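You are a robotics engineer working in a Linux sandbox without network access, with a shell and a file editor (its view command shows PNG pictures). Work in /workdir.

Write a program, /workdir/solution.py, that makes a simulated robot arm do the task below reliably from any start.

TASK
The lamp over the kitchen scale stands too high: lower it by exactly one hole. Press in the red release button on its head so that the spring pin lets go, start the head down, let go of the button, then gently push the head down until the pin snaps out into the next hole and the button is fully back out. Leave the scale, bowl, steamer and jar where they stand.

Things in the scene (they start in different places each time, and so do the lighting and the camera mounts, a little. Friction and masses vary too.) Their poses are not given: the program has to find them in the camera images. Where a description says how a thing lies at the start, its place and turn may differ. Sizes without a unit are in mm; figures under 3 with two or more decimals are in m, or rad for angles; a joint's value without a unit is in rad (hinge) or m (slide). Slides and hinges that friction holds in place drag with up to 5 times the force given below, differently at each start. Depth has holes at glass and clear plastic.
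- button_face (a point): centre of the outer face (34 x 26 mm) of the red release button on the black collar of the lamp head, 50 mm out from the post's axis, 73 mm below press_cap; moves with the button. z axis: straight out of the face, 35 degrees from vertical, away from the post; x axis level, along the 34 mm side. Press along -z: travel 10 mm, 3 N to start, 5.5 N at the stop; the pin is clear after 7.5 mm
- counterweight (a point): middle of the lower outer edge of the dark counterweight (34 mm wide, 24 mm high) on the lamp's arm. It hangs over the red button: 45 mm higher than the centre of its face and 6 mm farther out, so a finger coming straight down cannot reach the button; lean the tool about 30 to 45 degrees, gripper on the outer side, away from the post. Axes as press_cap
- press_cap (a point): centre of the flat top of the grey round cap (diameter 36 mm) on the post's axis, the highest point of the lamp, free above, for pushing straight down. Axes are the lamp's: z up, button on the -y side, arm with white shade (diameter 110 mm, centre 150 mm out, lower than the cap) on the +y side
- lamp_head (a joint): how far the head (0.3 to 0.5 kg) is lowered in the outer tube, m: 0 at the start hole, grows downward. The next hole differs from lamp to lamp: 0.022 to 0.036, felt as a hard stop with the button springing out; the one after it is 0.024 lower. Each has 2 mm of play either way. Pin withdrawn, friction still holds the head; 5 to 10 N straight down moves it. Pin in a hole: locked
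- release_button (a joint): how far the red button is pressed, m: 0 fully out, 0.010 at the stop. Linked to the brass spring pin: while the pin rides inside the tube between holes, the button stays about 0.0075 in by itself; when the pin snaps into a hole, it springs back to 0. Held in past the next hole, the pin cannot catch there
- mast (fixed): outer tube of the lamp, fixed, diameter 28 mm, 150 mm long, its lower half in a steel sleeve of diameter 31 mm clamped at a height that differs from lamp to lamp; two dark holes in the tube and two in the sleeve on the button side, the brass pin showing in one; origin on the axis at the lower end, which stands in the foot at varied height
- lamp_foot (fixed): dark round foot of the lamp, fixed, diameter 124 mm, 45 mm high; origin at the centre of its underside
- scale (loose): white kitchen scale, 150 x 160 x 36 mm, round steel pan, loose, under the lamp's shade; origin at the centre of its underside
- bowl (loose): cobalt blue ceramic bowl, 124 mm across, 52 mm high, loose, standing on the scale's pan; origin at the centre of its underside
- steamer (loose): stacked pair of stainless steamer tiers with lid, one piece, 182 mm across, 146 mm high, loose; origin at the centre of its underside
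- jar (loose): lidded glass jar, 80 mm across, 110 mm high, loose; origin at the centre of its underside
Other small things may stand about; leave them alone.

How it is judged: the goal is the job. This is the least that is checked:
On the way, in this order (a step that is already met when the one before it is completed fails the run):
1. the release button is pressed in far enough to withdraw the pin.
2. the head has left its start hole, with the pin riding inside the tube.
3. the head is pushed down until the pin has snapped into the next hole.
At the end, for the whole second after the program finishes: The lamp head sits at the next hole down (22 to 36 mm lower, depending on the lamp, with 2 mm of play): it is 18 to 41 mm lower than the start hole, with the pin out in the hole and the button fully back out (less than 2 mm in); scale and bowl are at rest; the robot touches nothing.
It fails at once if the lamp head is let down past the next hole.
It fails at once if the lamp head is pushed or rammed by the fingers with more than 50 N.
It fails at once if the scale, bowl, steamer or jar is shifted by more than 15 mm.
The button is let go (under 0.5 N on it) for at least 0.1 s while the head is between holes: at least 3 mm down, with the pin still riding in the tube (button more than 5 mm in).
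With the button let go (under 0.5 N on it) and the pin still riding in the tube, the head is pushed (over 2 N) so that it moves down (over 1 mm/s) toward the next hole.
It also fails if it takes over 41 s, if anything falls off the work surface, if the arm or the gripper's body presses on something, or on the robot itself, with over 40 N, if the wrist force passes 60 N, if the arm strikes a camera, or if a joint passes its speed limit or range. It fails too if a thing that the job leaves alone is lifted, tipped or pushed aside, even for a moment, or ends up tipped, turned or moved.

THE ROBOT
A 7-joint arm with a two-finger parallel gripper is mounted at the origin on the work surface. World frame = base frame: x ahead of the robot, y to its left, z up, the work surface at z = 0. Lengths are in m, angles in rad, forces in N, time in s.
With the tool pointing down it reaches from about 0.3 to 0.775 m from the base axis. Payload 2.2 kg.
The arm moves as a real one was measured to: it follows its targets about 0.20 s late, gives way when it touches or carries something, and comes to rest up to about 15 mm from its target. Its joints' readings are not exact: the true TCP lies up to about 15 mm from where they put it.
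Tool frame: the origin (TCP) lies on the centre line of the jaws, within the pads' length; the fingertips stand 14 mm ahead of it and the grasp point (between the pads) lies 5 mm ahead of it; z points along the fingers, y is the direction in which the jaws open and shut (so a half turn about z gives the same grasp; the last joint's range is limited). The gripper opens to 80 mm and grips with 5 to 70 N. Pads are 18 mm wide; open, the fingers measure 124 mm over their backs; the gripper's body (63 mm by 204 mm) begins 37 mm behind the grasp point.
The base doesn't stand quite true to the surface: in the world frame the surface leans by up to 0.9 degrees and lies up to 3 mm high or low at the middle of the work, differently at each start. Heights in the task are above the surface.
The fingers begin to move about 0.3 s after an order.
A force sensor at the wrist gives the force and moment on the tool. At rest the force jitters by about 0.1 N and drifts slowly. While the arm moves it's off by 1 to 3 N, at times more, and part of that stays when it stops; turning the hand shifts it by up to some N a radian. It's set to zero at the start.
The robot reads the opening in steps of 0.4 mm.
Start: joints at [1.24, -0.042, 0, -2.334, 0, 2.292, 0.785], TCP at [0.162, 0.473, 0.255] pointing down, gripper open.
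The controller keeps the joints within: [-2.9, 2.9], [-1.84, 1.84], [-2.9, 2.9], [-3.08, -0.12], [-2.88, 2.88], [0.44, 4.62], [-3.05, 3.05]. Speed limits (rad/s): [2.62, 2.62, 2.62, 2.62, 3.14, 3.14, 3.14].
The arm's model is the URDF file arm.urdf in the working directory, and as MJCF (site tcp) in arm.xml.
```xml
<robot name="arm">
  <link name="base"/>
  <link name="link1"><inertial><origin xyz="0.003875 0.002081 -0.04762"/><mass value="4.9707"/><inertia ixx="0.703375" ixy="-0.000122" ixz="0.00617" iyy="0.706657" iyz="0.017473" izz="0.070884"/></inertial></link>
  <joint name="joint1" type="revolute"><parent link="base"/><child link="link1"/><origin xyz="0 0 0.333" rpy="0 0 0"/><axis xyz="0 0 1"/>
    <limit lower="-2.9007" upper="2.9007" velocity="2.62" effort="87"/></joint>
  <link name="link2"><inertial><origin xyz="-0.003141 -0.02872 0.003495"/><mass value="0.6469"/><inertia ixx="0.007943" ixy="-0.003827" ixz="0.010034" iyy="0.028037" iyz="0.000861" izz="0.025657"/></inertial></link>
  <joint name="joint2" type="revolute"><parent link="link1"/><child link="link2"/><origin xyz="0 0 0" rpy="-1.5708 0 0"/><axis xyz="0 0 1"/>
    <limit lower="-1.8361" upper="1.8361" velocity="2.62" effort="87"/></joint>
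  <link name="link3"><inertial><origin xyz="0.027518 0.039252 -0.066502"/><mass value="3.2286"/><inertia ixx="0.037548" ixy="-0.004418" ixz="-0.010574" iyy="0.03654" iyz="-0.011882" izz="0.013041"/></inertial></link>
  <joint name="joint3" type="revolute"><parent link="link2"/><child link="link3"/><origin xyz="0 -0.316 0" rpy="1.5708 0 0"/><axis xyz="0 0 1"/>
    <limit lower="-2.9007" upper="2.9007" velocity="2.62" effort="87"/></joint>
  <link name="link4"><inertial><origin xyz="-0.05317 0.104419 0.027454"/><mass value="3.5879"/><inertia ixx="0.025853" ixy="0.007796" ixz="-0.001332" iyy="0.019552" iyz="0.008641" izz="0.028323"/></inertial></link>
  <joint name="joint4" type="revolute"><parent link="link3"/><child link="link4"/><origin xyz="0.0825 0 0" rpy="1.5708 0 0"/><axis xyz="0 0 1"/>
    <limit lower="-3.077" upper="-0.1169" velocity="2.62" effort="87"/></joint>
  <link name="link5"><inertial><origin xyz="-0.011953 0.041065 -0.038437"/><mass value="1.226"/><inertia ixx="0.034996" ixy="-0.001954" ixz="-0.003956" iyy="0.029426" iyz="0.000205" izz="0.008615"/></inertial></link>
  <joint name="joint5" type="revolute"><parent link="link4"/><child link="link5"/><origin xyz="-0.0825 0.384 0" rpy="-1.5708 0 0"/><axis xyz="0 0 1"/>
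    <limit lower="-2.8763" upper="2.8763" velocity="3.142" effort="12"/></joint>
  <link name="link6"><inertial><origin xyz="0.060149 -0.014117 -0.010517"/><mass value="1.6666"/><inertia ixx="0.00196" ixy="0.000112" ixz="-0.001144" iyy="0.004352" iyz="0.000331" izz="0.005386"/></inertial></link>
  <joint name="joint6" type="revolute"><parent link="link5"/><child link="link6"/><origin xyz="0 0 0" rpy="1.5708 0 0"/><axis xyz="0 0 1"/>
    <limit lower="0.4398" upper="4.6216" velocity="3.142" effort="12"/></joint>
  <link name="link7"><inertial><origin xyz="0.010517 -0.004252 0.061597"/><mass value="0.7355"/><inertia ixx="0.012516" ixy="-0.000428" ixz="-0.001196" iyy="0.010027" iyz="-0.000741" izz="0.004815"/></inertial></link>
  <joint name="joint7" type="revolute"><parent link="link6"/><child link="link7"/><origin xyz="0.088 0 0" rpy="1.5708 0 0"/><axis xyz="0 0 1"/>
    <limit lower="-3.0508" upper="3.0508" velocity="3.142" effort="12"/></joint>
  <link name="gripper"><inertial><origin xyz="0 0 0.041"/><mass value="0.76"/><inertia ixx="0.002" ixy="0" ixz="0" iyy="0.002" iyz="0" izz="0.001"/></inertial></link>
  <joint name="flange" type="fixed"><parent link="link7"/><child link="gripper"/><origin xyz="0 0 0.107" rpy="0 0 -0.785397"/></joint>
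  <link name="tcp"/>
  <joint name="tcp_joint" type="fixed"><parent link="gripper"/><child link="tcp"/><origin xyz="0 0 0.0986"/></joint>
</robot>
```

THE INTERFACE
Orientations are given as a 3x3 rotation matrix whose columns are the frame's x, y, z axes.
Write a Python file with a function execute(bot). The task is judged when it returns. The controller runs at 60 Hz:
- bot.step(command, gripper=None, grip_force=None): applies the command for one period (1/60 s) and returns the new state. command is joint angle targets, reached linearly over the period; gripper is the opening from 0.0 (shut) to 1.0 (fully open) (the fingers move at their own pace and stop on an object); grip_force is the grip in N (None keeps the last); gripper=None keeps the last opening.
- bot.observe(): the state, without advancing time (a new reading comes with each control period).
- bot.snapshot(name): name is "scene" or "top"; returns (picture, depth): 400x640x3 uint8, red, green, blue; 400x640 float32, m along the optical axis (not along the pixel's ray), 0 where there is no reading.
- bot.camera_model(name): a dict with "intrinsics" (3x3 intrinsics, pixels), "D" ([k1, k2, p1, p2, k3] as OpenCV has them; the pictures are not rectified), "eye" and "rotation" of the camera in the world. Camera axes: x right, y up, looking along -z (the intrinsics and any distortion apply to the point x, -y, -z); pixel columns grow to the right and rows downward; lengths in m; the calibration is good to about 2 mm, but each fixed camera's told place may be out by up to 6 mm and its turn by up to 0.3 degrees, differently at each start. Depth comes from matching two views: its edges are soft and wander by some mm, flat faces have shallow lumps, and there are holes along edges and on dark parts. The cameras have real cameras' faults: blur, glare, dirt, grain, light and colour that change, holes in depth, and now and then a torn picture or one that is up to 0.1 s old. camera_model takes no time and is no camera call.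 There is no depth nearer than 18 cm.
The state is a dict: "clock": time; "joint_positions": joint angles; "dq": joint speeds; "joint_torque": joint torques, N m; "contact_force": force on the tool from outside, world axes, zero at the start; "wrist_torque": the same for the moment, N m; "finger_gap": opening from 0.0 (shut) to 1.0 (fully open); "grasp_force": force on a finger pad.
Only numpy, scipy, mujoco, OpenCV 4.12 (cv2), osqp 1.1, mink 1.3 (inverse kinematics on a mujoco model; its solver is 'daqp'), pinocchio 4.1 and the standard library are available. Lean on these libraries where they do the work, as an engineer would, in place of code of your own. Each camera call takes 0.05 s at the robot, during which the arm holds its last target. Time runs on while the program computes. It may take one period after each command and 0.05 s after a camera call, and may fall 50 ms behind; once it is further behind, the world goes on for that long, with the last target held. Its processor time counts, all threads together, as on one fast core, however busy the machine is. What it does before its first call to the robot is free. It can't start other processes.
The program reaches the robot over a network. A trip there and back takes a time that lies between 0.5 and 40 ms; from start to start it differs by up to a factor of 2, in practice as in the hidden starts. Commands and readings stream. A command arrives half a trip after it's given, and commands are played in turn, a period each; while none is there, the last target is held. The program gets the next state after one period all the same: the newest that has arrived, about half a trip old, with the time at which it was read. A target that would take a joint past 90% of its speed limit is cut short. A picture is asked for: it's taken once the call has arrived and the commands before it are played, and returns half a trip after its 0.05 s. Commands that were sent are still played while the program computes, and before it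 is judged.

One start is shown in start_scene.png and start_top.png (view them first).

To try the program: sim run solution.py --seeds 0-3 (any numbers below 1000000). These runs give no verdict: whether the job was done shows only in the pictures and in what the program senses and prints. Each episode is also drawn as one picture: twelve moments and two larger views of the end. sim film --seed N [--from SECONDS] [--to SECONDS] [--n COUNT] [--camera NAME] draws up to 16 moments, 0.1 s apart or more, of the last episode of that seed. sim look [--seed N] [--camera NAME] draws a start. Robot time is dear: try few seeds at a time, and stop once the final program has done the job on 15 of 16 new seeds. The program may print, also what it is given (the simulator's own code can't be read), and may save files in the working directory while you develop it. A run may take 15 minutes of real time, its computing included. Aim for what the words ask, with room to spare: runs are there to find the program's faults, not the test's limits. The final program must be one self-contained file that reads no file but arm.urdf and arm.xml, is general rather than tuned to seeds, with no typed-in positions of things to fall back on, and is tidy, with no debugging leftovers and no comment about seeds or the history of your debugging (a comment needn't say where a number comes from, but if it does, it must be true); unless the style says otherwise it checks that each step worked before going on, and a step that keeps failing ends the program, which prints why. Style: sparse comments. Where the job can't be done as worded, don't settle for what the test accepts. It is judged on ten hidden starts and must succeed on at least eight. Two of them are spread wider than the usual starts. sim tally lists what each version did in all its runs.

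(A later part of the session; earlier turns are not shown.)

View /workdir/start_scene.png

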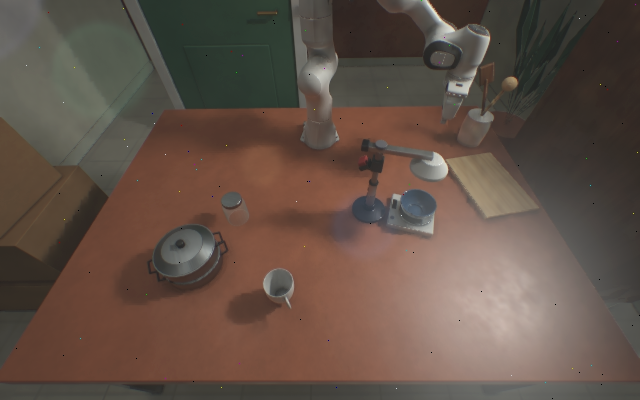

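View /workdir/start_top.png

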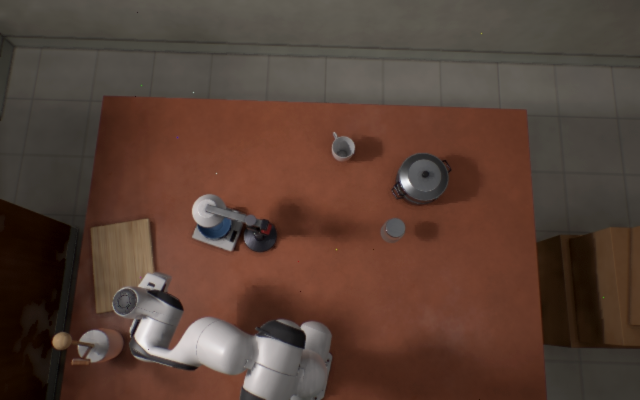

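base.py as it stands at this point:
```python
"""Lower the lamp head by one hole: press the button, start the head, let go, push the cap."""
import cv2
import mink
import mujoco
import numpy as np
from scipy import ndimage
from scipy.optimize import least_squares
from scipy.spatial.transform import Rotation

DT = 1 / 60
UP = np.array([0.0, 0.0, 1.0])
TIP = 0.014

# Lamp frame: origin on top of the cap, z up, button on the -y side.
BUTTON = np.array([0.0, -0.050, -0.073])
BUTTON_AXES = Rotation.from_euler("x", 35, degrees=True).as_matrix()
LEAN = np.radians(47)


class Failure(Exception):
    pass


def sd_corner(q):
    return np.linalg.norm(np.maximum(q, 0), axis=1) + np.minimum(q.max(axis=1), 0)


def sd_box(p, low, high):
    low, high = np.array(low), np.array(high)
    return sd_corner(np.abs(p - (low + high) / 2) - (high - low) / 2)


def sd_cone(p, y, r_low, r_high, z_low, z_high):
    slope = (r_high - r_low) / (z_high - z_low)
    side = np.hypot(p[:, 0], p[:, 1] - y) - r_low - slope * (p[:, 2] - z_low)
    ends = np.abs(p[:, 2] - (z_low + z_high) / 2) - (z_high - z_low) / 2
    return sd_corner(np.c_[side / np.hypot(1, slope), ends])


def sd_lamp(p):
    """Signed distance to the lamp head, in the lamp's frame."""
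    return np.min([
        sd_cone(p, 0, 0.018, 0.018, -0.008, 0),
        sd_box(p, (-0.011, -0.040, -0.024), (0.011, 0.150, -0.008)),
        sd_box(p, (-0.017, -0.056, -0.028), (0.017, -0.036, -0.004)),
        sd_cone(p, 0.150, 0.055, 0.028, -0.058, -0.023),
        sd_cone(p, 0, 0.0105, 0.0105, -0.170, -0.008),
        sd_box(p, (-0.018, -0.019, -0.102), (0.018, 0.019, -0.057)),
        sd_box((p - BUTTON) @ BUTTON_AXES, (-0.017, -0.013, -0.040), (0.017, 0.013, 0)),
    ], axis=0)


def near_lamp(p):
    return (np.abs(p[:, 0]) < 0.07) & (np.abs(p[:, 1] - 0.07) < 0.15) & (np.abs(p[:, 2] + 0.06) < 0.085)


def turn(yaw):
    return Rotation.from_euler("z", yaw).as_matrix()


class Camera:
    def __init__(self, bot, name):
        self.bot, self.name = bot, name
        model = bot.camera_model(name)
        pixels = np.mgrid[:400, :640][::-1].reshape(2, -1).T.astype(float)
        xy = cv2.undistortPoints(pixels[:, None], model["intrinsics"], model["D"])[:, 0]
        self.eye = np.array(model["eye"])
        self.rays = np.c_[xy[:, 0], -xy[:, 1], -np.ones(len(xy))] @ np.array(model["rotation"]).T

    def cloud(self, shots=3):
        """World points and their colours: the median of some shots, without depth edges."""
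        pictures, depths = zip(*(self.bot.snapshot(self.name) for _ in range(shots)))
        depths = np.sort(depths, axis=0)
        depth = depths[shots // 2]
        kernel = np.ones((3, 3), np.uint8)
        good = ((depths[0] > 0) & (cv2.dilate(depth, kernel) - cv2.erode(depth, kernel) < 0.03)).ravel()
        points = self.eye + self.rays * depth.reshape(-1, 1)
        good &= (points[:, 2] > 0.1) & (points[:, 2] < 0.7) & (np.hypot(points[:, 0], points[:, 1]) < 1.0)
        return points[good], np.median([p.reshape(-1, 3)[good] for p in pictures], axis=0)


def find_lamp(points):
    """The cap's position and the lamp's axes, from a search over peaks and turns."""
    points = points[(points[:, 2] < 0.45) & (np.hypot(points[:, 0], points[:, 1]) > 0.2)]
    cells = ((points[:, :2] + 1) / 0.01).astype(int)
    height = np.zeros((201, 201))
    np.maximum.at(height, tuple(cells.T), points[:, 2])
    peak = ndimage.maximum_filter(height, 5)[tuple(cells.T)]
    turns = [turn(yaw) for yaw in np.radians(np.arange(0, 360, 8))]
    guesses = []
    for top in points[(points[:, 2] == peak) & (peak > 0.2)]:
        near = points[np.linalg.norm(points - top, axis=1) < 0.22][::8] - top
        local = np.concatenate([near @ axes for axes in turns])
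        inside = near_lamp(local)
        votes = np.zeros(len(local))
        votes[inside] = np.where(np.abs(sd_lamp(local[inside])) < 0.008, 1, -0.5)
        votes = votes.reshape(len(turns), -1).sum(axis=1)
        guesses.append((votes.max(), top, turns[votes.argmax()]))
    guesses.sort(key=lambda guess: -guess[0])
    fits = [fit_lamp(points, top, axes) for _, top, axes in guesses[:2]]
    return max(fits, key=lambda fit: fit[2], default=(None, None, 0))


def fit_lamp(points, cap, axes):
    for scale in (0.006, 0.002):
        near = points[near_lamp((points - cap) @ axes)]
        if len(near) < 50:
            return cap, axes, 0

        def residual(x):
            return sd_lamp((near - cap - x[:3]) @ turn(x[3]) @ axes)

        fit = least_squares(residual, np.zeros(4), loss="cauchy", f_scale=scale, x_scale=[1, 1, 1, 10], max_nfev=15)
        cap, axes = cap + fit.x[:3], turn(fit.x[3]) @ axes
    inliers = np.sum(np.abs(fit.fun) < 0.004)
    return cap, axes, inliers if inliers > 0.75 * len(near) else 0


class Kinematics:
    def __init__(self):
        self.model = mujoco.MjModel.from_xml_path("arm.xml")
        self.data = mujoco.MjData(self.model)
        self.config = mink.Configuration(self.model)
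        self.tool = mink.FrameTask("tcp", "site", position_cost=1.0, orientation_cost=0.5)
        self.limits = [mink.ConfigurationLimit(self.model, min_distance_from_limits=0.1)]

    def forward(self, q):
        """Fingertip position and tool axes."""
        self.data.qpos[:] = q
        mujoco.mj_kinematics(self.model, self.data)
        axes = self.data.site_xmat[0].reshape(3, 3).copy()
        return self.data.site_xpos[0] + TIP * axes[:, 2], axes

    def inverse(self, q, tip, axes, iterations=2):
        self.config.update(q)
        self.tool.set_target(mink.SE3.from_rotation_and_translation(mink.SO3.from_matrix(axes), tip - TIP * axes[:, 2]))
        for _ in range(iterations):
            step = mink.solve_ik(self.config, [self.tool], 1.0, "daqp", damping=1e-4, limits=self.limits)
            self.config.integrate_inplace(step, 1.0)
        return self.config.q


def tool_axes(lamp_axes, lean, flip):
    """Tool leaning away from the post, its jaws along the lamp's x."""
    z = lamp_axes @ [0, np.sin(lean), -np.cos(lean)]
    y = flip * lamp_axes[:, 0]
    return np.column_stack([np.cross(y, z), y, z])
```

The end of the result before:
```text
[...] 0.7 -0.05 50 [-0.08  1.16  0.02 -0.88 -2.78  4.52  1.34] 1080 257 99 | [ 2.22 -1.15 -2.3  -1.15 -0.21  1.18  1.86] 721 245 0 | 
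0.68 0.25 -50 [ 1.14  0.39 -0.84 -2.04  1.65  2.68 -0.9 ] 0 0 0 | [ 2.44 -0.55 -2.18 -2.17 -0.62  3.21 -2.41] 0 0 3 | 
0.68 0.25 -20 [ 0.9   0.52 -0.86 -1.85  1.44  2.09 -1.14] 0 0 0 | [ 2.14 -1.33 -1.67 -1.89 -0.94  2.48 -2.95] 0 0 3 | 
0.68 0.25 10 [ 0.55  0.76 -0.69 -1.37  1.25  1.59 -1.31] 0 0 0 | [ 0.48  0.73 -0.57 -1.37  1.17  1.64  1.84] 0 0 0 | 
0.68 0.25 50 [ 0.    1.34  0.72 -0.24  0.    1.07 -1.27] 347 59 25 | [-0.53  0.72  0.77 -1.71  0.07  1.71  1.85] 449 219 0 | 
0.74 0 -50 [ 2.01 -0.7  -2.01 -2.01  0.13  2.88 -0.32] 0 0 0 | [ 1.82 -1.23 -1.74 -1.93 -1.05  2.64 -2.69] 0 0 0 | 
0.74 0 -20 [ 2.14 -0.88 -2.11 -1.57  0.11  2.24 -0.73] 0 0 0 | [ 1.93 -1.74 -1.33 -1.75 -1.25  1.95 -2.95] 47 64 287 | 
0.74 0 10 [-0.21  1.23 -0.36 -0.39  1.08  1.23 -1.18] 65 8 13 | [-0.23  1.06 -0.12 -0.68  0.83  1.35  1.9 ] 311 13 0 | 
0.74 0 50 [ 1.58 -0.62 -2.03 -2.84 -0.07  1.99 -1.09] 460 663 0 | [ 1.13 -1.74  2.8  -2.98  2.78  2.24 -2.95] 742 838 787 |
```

```bash
cd /workdir; python3 - <<'E'
s=open('base.py').read()
s=s.replace('''        self.limits = [''','''        self.posture = mink.PostureTask(self.model, cost=[0.01, 0.01, 0.03, 0.01, 0.02, 0.02, 0.005])
        self.limits = [''')
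s=s.replace('''    def inverse(self, q, tip, axes, iterations=2):''','''    def inverse(self, q, tip, axes, iterations=2, relaxed=False):''')
s=s.replace('''        for _ in range(iterations):
            step = mink.solve_ik(self.config, [self.tool], 1.0, "daqp", damping=1e-4, limits=self.limits)
            self.config.integrate_inplace(step, 1.0)
        return self.config.q
''','''        tasks, damping = ([self.tool, self.posture], 3e-3) if relaxed else ([self.tool], 1e-4)
        for _ in range(iterations):
            step = mink.solve_ik(self.config, tasks, 1.0, "daqp", damping=damping, limits=self.limits)
            self.config.integrate_inplace(step / max(1, np.abs(step).max() / 0.3), 1.0)
        return self.config.q

    def pose(self, tip, axes):
        """An elbow-up joint solution that stays near a plain posture."""
        bearing = np.arctan2(tip[1], tip[0])
        roll = bearing + np.pi / 4 - np.arctan2(axes[0, 1], -axes[1, 1])
        rest = np.array([bearing, 0.2, 0, -2.0, 0, 2.2, (roll + np.pi) % (2 * np.pi) - np.pi])
        self.posture.set_target(rest)
        q = self.inverse(self.inverse(rest, tip, axes, 40, relaxed=True), tip, axes, 10)
        reached, reached_axes = self.forward(q)
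        if np.linalg.norm(reached - tip) > 0.002 or np.abs(reached_axes - axes).max() > 0.03:
            raise Failure("the lamp is out of reach")
        return q
''')
s=s.replace("def tool_axes(lamp_axes, lean, flip):","def tool_axes(lamp_axes, lean):").replace("y = flip * lamp_axes[:, 0]","y = lamp_axes[:, 0]")
open('base.py','w').write(s)
E
cat > t2.py <<'E'
from base import *
import time
K=Kinematics();q0=np.array([1.24,-0.042,0,-2.334,0,2.292,0.785])
np.set_printoptions(precision=2,suppress=True,linewidth=200)
for x,y in((.42,.3),(.42,0),(.55,.1),(.7,-.05),(.65,.25),(.74,0)):
  for yaw in(-55,-20,10,45):
    A=turn(np.radians(yaw));cap=np.array([x,y,.33]);s=''
    R=tool_axes(A,LEAN);pre=cap+A@BUTTON-R[:,2]*.06
    t=time.time()
    for p,r in((np.r_[pre[:2],.42],R),(pre,R),(cap+UP*.05,tool_axes(A,0))):
        try:s+=f'{K.pose(p,r)} '
        except Failure:s+='FAIL '
    print(x,y,yaw,s,round(time.time()-t,2))
E
OMP_NUM_THREADS=1 python3 t2.py
```

```text
0.42 0.3 -55 [ 0.62 -0.83  0.01 -2.87 -0.01  2.86  0.81] [ 0.38 -0.5  -0.01 -2.98 -0.89  3.36  1.5 ] [ 0.62 -0.13 -0.   -2.06 -0.    1.93  0.79]  0.02
0.42 0.3 -20 [ 0.58 -0.67 -0.22 -2.64  0.73  2.44 -0.53] [ 0.55 -0.47 -0.16 -2.76  1.17  2.59 -0.99] [ 0.62 -0.13 -0.   -2.06 -0.    1.93  0.18]  0.02
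0.42 0.3 10 [ 0.29 -0.27 -0.14 -2.23  0.82  1.84 -1.08] [ 0.25 -0.14 -0.08 -2.39  0.93  2.02 -1.31] [ 0.62 -0.13 -0.   -2.06 -0.    1.93 -0.34]  0.03
0.42 0.3 45 [ 0.14  0.19  0.04 -1.65  0.66  1.35 -1.4 ] [ 0.14  0.27  0.06 -1.84  0.64  1.57 -1.55] [ 0.62 -0.13 -0.   -2.06 -0.    1.93 -0.95]  0.03
0.42 0 -55 [-0.14 -1.04 -0.26 -2.85  0.55  2.27 -0.42] [-0.9  -0.92  0.45 -2.98  1.32  2.   -1.08] [-0.   -0.43 -0.   -2.35 -0.    1.92  0.17]  0.02
0.42 0 -20 [-0.37 -0.46 -0.2  -2.38  0.72  1.7  -1.16] [-0.43 -0.32 -0.14 -2.56  0.81  1.9  -1.4 ] [-0.   -0.43 -0.   -2.35 -0.    1.92 -0.44]  0.01
0.42 0 10 [-0.46 -0.07 -0.06 -1.96  0.61  1.34 -1.5 ] [-0.47  0.03 -0.02 -2.15  0.61  1.58 -1.65] [-0.   -0.43 -0.   -2.35 -0.    1.92 -0.96]  0.01
0.42 0 45 [-0.36  0.28  0.05 -1.47  0.39  1.03 -1.8 ] [-0.35  0.33  0.05 -1.71  0.35  1.3  -1.9 ] [-0.   -0.43 -0.   -2.35 -0.    1.92 -1.57]  0.01
0.55 0.1 -55 [ 0.26 -0.6  -0.21 -2.63  0.68  2.67 -0.29] [ 0.22 -0.37 -0.11 -2.69  1.35  2.81 -0.93] [ 0.18 -0.   -0.   -1.91 -0.    1.91  0.35]  0.01
0.55 0.1 -20 [-0.12 -0.22 -0.11 -2.19  0.86  1.93 -1.01] [-0.16 -0.08 -0.05 -2.33  0.99  2.1  -1.25] [ 0.18 -0.   -0.   -1.91 -0.    1.91 -0.26]  0.01
0.55 0.1 10 [-0.3   0.18  0.05 -1.67  0.72  1.47 -1.28] [-0.3   0.27  0.07 -1.85  0.72  1.68 -1.44] [ 0.18 -0.   -0.   -1.91 -0.    1.91 -0.78]  0.01
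0.55 0.1 45 [-0.23  0.85  0.2  -0.61  0.49  0.86 -1.41] [-0.22  0.73  0.15 -1.11  0.43  1.2  -1.62] [ 0.18 -0.   -0.   -1.91 -0.    1.91 -1.39]  0.01
0.7 -0.05 -55 [-0.26 -0.03 -0.02 -2.04  0.93  2.35 -0.68] [-0.29  0.11  0.03 -2.14  1.17  2.5  -0.98] [-0.07  0.49 -0.   -1.22 -0.    1.71  0.1 ]  0.01
0.7 -0.05 -20 [-0.54  0.4   0.14 -1.41  0.77  1.7  -0.99] [-0.54  0.47  0.16 -1.59  0.8   1.88 -1.16] [-0.07  0.49 -0.   -1.22 -0.    1.71 -0.51]  0.01
0.7 -0.05 10 FAIL FAIL [-0.07  0.49 -0.   -1.22 -0.    1.71 -1.03]  0.01
0.7 -0.05 45 FAIL FAIL [-0.07  0.49 -0.   -1.22 -0.    1.71 -1.64]  0.01
0.65 0.25 -55 [ 0.44 -0.18 -0.08 -2.3   0.69  2.86 -0.07] [ 0.4   0.03  0.02 -2.29  1.45  3.   -0.79] [ 0.37  0.47 -0.   -1.26 -0.    1.73  0.54]  0.01
0.65 0.25 -20 [ 0.09  0.05  0.   -1.93  0.92  2.15 -0.81] [ 0.06  0.17  0.05 -2.05  1.07  2.31 -1.05] [ 0.37  0.47 -0.   -1.26 -0.    1.73 -0.07]  0.01
0.65 0.25 10 [-0.12  0.47  0.16 -1.31  0.74  1.61 -1.02] [-0.11  0.53  0.17 -1.5   0.75  1.8  -1.19] [ 0.37  0.47 -0.   -1.26 -0.    1.73 -0.59]  0.01
0.65 0.25 45 FAIL FAIL [ 0.37  0.47 -0.   -1.26 -0.    1.73 -1.2 ]  0.01
0.74 0 -55 [-0.18  0.05  0.01 -1.96  0.91  2.43 -0.59] [-0.21  0.19  0.07 -2.05  1.17  2.58 -0.9 ] [ 0.    0.7   0.   -0.88 -0.    1.58  0.17]  0.01
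0.74 0 -20 [-0.46  0.47  0.16 -1.32  0.76  1.76 -0.91] [-0.46  0.54  0.18 -1.5   0.8   1.94 -1.08] [ 0.    0.7   0.   -0.88 -0.    1.58 -0.44]  0.01
0.74 0 10 FAIL FAIL [ 0.    0.7   0.   -0.88 -0.    1.58 -0.96]  0.01
0.74 0 45 FAIL FAIL [ 0.    0.7   0.   -0.88 -0.    1.58 -1.57]  0.01
```

```bash
cd /workdir; cat > arm.py <<'E'


def smooth(s):
    return s ** 3 * (10 - 15 * s + 6 * s * s)


class Arm:
    def __init__(self, bot):
        self.bot, self.kin = bot, Kinematics()
        self.state = bot.observe()
        self.q = np.array(self.state["joint_positions"])
        self.log = []

    def send(self, q):
        self.q = q
        self.state = self.bot.step(q, gripper=0.0, grip_force=40)
        s = self.state
        self.log.append(np.r_[s["clock"], q, s["joint_positions"], s["contact_force"], s["wrist_torque"], s["finger_gap"]])

    def hold(self, seconds):
        for _ in range(round(seconds / DT)):
            self.send(self.q)

    def move(self, q, seconds):
        start = self.q
        n = round(seconds / DT)
        for i in range(1, n + 1):
            self.send(start + (q - start) * smooth(i / n))

    def tip(self):
        return self.kin.forward(self.state["joint_positions"])[0]
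E
cat base.py arm.py > e1.py; cat >> e1.py <<'E'
import pickle
def execute(bot):
    arm=Arm(bot);cam=Camera(bot,'scene');K=arm.kin
    P,C=cam.cloud();cap,A,n=find_lamp(P);out=dict(cap=cap,A=A,obs=[],eye=cam.eye)
    R=tool_axes(A,LEAN);pre=cap+A@BUTTON-R[:,2]*.06
    p0,R0=K.forward(arm.q)
    def go(q,T):
        arm.move(q,T);arm.hold(.5)
        for i in range(3):
            e=q-arm.state['joint_positions'];print(np.round(e*1e3,1),np.round(1e3*(K.forward(q)[0]-arm.tip()),1))
            if i<2:arm.move(arm.q+e,.2);arm.hold(.4)
        P,C=cam.cloud();out['obs'].append((P,C,K.forward(arm.state['joint_positions']),bot.snapshot('scene')[0]))
    arm.move(K.inverse(arm.q,np.r_[p0[:2],cap[2]+.11],R0,20),1.2)
    qh=K.pose(np.r_[pre[:2],cap[2]+.09],R)
    arm.move(qh,2.2)
    go(K.pose(pre,R),1.2)
    arm.move(qh,1)
    R=tool_axes(A,0)
    go(K.pose(cap+UP*.045,R),1.5)
    arm.hold(.3);f0=arm.state['contact_force'].copy();p,Rc=K.forward(arm.q);out['i0']=len(arm.log)
    for i in range(500):
        p=p-UP*.015*DT;arm.send(K.inverse(arm.q,p,Rc))
        if np.linalg.norm(arm.state['contact_force']-f0)>22:break
    arm.hold(.6);P,C=cam.cloud();out['obs'].append((P,C,K.forward(arm.state['joint_positions']),bot.snapshot('scene')[0]))
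    for i in range(100):
        p=p+UP*.02*DT;arm.send(K.inverse(arm.q,p,Rc))
    out['log']=np.array(arm.log)
    pickle.dump(out,open(f'data/h{int(cap[0]*1000)}.pkl','wb'));print(cap)
E
sim run e1.py --seeds 0-2; ls pics data
```

```text
seed 0: ran (22.31 s, 1.24 s of it while the program computed)
  peaks (forces smoothed over 0.04 s; joint_speed as a share of its limit): {'wrist_N': 22.3, 'joint_speed': 0.47}
  printed:
    [-15.8  -9.2  17.1 -12.1  31.1  16.2 -21.4] [ 0.7 -0.   2. ]
    [ 0.3 -9.2  0.4 -9.   0.9  2.1 -0.2] [-2.4  0.6  0.9]
    [ 0.3 -9.2 -0.6 -6.2 -0.7  0.1  1.5] [-1.9  0.2  2. ]
    [  1.9  13.7   2.4  31.1 -24.6 -30.2  24.8] [ 2.2 -1.6  4. ]
    [ 1.9  2.6  2.3  2.4 -1.3 -0.6  2.4] [ 0.3  2.4 -0.5]
    [ 0.6 -1.7 -0.9 -1.2  0.5  0.4 -0.9] [-0.3 -0.1  0.5]
    [0.59390868 0.07907832 0.33775033]
seed 1: ran (21.09 s, 0.72 s of it while the program computed)
  peaks (forces smoothed over 0.04 s; joint_speed as a share of its limit): {'wrist_N': 22.35, 'joint_speed': 0.58}
  printed:
    [  1.1 -15.    4.4 -18.   -4.9  19.5  -9.2] [-1.5  1.4  0.4]
    [  0.9 -15.   -1.4 -16.   -4.9   4.8  -1.4] [-3.3 -1.4  1.4]
    [ 0.9 -2.  -1.4 -2.1 -4.9  0.5 -0.2] [-0.6 -1.2 -0.4]
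    [ 15.7 -27.6  -9.4 -29.8 -26.4  21.2  22.2] [-3.6 -3.2  3. ]
    [ 2.1 -1.4 -2.5 -2.7 -1.   1.6  3.9] [-0.2 -0.6 -0.4]
    [ 0.7  0.1  0.4  2.   0.1 -1.8  0.7] [-0.1  0.6  0.7]
    [0.49490106 0.25035213 0.33126226]
seed 2: ran (21.42 s, 0.63 s of it while the program computed)
  peaks (forces smoothed over 0.04 s; joint_speed as a share of its limit): {'wrist_N': 22.51, 'joint_speed': 0.52}
  printed:
    [-13.4 -11.4  13.4 -18.4  26.1  17.5 -16.3] [0.9 1.5 3.1]
    [ -2.1 -11.5   1.8 -13.9   1.3   3.6  -1.6] [-2.8  0.5  1.3]
    [-0.2 -7.5 -0.6 -6.9 -0.3  0.9  0.1] [-1.6 -0.1  1.5]
    [ 11.4 -16.3  -7.6 -11.8 -24.7  11.   21.6] [-0.8 -1.9  5.8]
    [  3.6  -5.4  -4.1 -11.8  -0.3   4.7   2. ] [-2.  -0.4 -1.8]
    [ 0.6 -5.4  0.2 -9.7  0.2  4.7  0.1] [-1.6  0.3 -0.8]
    [0.64288005 0.074645   0.319425  ]
seed 0 drawn, picture: /workdir/pics/film_11_0.png
seed 1 drawn, picture: /workdir/pics/film_11_1.png
seed 2 drawn, picture: /workdir/pics/film_11_2.png
3 run
data:
c0.pkl
c1.pkl
c2.pkl
c3.pkl
c4.pkl
c5.pkl
c6.pkl
c7.pkl
h494.pkl
h593.pkl
h642.pkl

pics:
film_11_0.png
film_11_1.png
film_11_2.png
look_1.png
```

```bash
cd /workdir; cat > t3.py <<'E'
from base import *
import pickle,glob
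K=Kinematics();np.set_printoptions(precision=1,suppress=True,linewidth=200)
rows=[];pics=[]
for f in sorted(glob.glob('data/h*.pkl')):
    o=pickle.load(open(f,'rb'));row=[]
    for P,C,(p,R),im in o['obs'][:2]:
        L=(P-p)@R;m=(abs(L[:,0])<.06)&(abs(L[:,1])<.13)&(L[:,2]>-.16)&(L[:,2]<.025);L=L[m];c=C[m]
        for a,r in((0,.06),(1,.13)):
            sc=2400;W=int(2*r*sc);H=int(.185*sc);I=np.full((H,W,3),(120,160,120),np.uint8)
            for g in np.arange(-.2,.2,.01):
                col=(255,0,0) if abs(g)<1e-6 else (60,90,60) if round(g*100)%5==0 else (100,140,100)
                cv2.line(I,(int((g+r)*sc),0),(int((g+r)*sc),H),col);cv2.line(I,(0,int((g+.16)*sc)),(W,int((g+.16)*sc)),col)
            for l,cc in zip(L,c):cv2.circle(I,(int((l[a]+r)*sc),int((l[2]+.16)*sc)),1,cc.tolist(),-1)
            row.append(I)
        pics.append(cv2.resize(im[30:270,230:470],None,fx=2.5,fy=2.5,interpolation=cv2.INTER_CUBIC))
    rows.append(np.hstack(row))
    lg=o['log'][o['i0']:];print(f,o['cap']*1e3, lg[-1,-1])
    for r in lg[::15]:print(round(r[0],2),(K.forward(r[1:8])[0]-o['cap'])*1e3,(K.forward(r[8:15])[0]-o['cap'])*1e3,r[15:18])
cv2.imwrite('a.png',np.vstack(rows)[...,::-1]);cv2.imwrite('b.png',np.vstack([np.hstack(pics[::2]),np.hstack(pics[1::2])])[...,::-1])
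E
python3 t3.py
```

View /workdir/a.png

View /workdir/b.png

```text
data/h494.pkl [494.9 250.4 331.3] 0.0044720496894409935
12.18 [-3.9 -3.7 47.3] [ 0.1 -0.6 44.4] [ 0.5  0.9 -0.1]
12.42 [-3.9 -3.7 43.5] [ 0.1 -0.6 43.5] [0.5 0.9 0.3]
12.68 [-3.9 -3.7 39.8] [-0.3 -0.8 40.1] [0.6 1.2 0.5]
12.92 [-3.9 -3.7 36. ] [-0.7 -1.1 36.5] [0.8 1.  0.4]
13.18 [-3.9 -3.7 32.3] [-1.1 -1.3 33.1] [0.5 1.3 0.2]
13.42 [-3.9 -3.7 28.5] [-1.6 -1.5 29.7] [ 0.7  0.9 -0.1]
13.68 [-3.9 -3.7 24.8] [-2.  -1.8 26.3] [0.6 0.9 0. ]
13.92 [-3.9 -3.7 21. ] [-2.5 -2.  23. ] [ 0.5  1.2 -0.1]
14.18 [-3.9 -3.7 17.3] [-3.  -2.3 19.7] [0.8 1.1 0.5]
14.42 [-3.9 -3.7 13.5] [-3.5 -2.5 16.3] [ 0.6  1.  -0.1]
14.68 [-3.9 -3.7  9.8] [-4.  -2.8 13.1] [ 0.8  1.1 -0.1]
14.92 [-3.9 -3.7  6. ] [-4.6 -3.1  9.8] [0.5 0.9 0. ]
15.18 [-3.9 -3.7  2.3] [-4.5 -3.1  9.3] [-1.   0.2  2.6]
15.42 [-3.9 -3.7 -1.5] [-4.5 -3.1  9.2] [-2.6 -0.7  7. ]
15.68 [-3.9 -3.7 -5.2] [-4.6 -3.1  8.4] [-3.  -0.6  7.4]
15.92 [-3.9 -3.7 -9. ] [-4.6 -3.1  7. ] [-4.  -1.   9.7]
16.18 [ -3.9  -3.7 -12.7] [-4.6 -3.1  6.9] [-4.5 -1.3 12. ]
16.42 [ -3.9  -3.7 -16.5] [-4.6 -3.1  6.8] [-4.7 -1.5 13.9]
16.68 [ -3.9  -3.7 -20.2] [-4.6 -3.   6.7] [-5.3 -1.6 15.8]
16.92 [ -3.9  -3.7 -24. ] [-4.6 -3.   6.6] [-5.6 -1.8 17.8]
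17.18 [ -3.9  -3.7 -27.7] [-4.7 -3.   6.5] [-6.1 -1.9 19.6]
17.42 [ -3.9  -3.7 -29.2] [-4.7 -3.   6.5] [-6.4 -2.2 21. ]
17.68 [ -3.9  -3.7 -29.2] [-4.7 -3.   6.5] [-6.4 -2.1 21.2]
18.17 [ -3.9  -3.7 -28.2] [-4.7 -3.   6.5] [-6.3 -2.1 21.2]
18.42 [ -3.9  -3.7 -23.2] [-4.7 -3.   6.5] [-5.5 -1.7 19.2]
18.67 [ -3.9  -3.7 -18.2] [-4.7 -3.   6.6] [-4.4 -1.3 16.8]
18.92 [ -3.9  -3.7 -13.2] [-4.7 -3.   6.7] [-3.5 -0.8 14.7]
19.17 [-3.9 -3.7 -8.2] [-4.7 -3.   6.7] [-2.5 -0.4 12.5]
19.42 [-3.9 -3.7 -3.2] [-4.7 -3.   6.8] [-1.9 -0.1 10.2]
19.67 [-3.9 -3.7  1.8] [-4.6 -3.   6.9] [-2.2 -0.3  8.1]
data/h593.pkl [593.9  79.1 337.8] 0.0044720496894409935
12.7 [ 2.5  0.5 48.4] [ 0.3  0.1 44.6] [ 0.4  0.1 -0. ]
12.95 [ 2.5  0.5 44.6] [ 0.4  0.1 44.1] [ 0.2 -0.1  0.2]
13.2 [ 2.5  0.5 40.9] [ 0.6  0.1 41.3] [0.2 0.1 0.4]
13.45 [ 2.5  0.5 37.1] [ 0.8  0.1 38.3] [-0.   0.3  0.4]
13.7 [ 2.5  0.5 33.4] [ 1.   0.1 35.5] [ 0.3 -0.   0. ]
13.95 [ 2.5  0.5 29.6] [ 1.2  0.1 32.7] [-0.3  0.   0.3]
14.2 [ 2.5  0.5 25.9] [ 1.5  0.1 29.8] [0.3 0.1 0.2]
14.45 [ 2.5  0.5 22.1] [ 1.8  0.2 26.1] [ 0.1  0.  -0. ]
14.7 [ 2.5  0.5 18.4] [ 1.9  0.2 22.3] [ 0.3 -0.  -0.1]
14.95 [ 2.5  0.5 14.6] [ 1.9  0.2 18.6] [ 0.1 -0.1 -0. ]
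15.2 [ 2.5  0.5 10.9] [ 1.9  0.2 14.8] [ 0.1 -0.2  0.1]
15.45 [2.5 0.5 7.1] [ 1.9  0.2 11.1] [0.4 0.2 0.2]
15.7 [2.5 0.5 3.4] [1.9 0.2 7.4] [0.3 0.  0.2]
15.95 [ 2.5  0.5 -0.4] [1.9 0.2 3.6] [0.3 0.3 0.1]
16.2 [ 2.5  0.5 -4.1] [2.  0.2 1.9] [-1.1 -0.1  2.3]
16.45 [ 2.5  0.5 -7.9] [2.  0.2 1.8] [-2.8 -0.1  5.3]
16.7 [  2.5   0.5 -11.6] [2.1 0.2 1.7] [-4.  -0.2  7.9]
16.95 [  2.5   0.5 -15.4] [ 2.   0.2 -0. ] [-3.5 -0.4  8. ]
17.2 [  2.5   0.5 -19.1] [ 2.1  0.2 -0.5] [-5.  -0.6 11.4]
17.45 [  2.5   0.5 -22.9] [ 2.   0.2 -0.6] [-5.5 -0.5 13. ]
17.7 [  2.5   0.5 -26.6] [ 2.   0.3 -0.8] [-6.  -0.5 14.6]
17.95 [  2.5   0.5 -30.4] [ 2.   0.3 -0.9] [-6.4 -0.3 16.5]
18.2 [  2.5   0.5 -34.1] [ 2.   0.3 -1.1] [-6.8 -0.6 18.2]
18.45 [  2.5   0.5 -37.9] [ 2.   0.3 -1.2] [-7.3 -0.6 20.1]
18.7 [  2.5   0.5 -38.6] [ 2.   0.3 -1.3] [-7.1 -0.6 21. ]
18.95 [  2.5   0.5 -38.6] [ 2.   0.3 -1.3] [-7.2 -0.5 21. ]
19.43 [  2.5   0.5 -36.6] [ 2.   0.3 -1.3] [-7.2 -0.5 21.1]
19.68 [  2.5   0.5 -31.6] [ 2.   0.3 -1.2] [-6.2 -0.4 18.8]
19.93 [  2.5   0.5 -26.6] [ 2.   0.3 -1.2] [-5.3 -0.2 16.5]
20.18 [  2.5   0.5 -21.6] [ 2.   0.3 -1.1] [-4.3 -0.3 14.5]
20.43 [  2.5   0.5 -16.6] [ 2.   0.3 -1. ] [-3.3 -0.3 12.4]
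20.68 [  2.5   0.5 -11.6] [ 2.   0.3 -0.9] [-2.6 -0.2 10.4]
20.93 [ 2.5  0.5 -6.6] [ 2.   0.3 -0.8] [-3.  -0.3  8.1]
data/h642.pkl [642.9  74.6 319.4] 0.0044720496894409935
12.09 [-2.9 -2.4 48.9] [ 1.6 -0.4 45.8] [ 0.1 -0.1  0.1]
12.34 [-2.9 -2.4 45.2] [ 1.6 -0.4 45. ] [ 0.2 -0.1  0.2]
12.59 [-2.9 -2.4 41.4] [ 1.3 -0.4 41.5] [-0.  -0.3 -0.1]
12.84 [-2.9 -2.4 37.7] [ 1.  -0.4 37.8] [0.2 0.4 0.2]
13.09 [-2.9 -2.4 33.9] [ 0.7 -0.5 34.3] [0.2 0.2 0.1]
13.34 [-2.9 -2.4 30.2] [ 0.4 -0.5 30.8] [ 0.1 -0.  -0.1]
13.59 [-2.9 -2.4 26.4] [ 0.  -0.6 27.3] [-0.4 -0.3 -0.2]
13.84 [-2.9 -2.4 22.7] [-0.4 -0.6 23.9] [ 0.2 -0.1 -0. ]
14.09 [-2.9 -2.4 18.9] [-0.8 -0.7 20.4] [ 0.4 -0.1  0.1]
14.34 [-2.9 -2.4 15.2] [-1.2 -0.8 17. ] [ 0.3  0.3 -0.3]
14.59 [-2.9 -2.4 11.4] [-1.6 -0.8 13.7] [-0.1  0.4  0.3]
14.84 [-2.9 -2.4  7.7] [-2.1 -0.9 10.3] [-0.   0.  -0.1]
15.09 [-2.9 -2.4  3.9] [-2.3 -0.9  8.3] [-1.7  0.1  4. ]
15.34 [-2.9 -2.4  0.2] [-2.2 -0.9  8.2] [-2.7 -0.1  5.6]
15.59 [-2.9 -2.4 -3.6] [-2.2 -0.8  8.1] [-3.8 -0.2  7.3]
15.84 [-2.9 -2.4 -7.3] [-2.2 -0.8  6. ] [-4.3 -0.2 10. ]
16.09 [ -2.9  -2.4 -11.1] [-2.2 -0.8  5.9] [-4.6 -0.1 10.2]
16.34 [ -2.9  -2.4 -14.8] [-2.2 -0.8  5.8] [-4.9 -0.5 12.1]
16.59 [ -2.9  -2.4 -18.6] [-2.3 -0.8  5.6] [-5.1 -0.4 13.7]
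16.84 [ -2.9  -2.4 -22.3] [-2.3 -0.7  5.5] [-5.7 -0.5 15.4]
17.09 [ -2.9  -2.4 -26.1] [-2.3 -0.8  5.3] [-6.  -0.5 17.2]
17.34 [ -2.9  -2.4 -29.8] [-2.3 -0.7  5.2] [-6.3 -0.4 19.1]
17.59 [ -2.9  -2.4 -33.6] [-2.3 -0.7  5.1] [-6.3 -0.5 20.7]
17.84 [ -2.9  -2.4 -33.8] [-2.3 -0.7  5. ] [-6.5 -0.4 21.6]
18.09 [ -2.9  -2.4 -33.8] [-2.3 -0.7  5. ] [-6.4 -0.6 21.4]
18.58 [ -2.9  -2.4 -31.2] [-2.3 -0.7  5. ] [-6.3 -0.5 21.1]
18.82 [ -2.9  -2.4 -26.2] [-2.3 -0.7  5.1] [-5.1 -0.4 18.9]
19.08 [ -2.9  -2.4 -21.2] [-2.3 -0.7  5.2] [-4.  -0.3 16.6]
19.32 [ -2.9  -2.4 -16.2] [-2.3 -0.7  5.3] [-3.1 -0.1 14.7]
19.58 [ -2.9  -2.4 -11.2] [-2.3 -0.7  5.3] [-1.8  0.1 12.3]
19.82 [-2.9 -2.4 -6.2] [-2.3 -0.7  5.4] [-1.8 -0.1 10.3]
20.08 [-2.9 -2.4 -1.2] [-2.3 -0.7  5.5] [-2.  -0.1  8.2]
```

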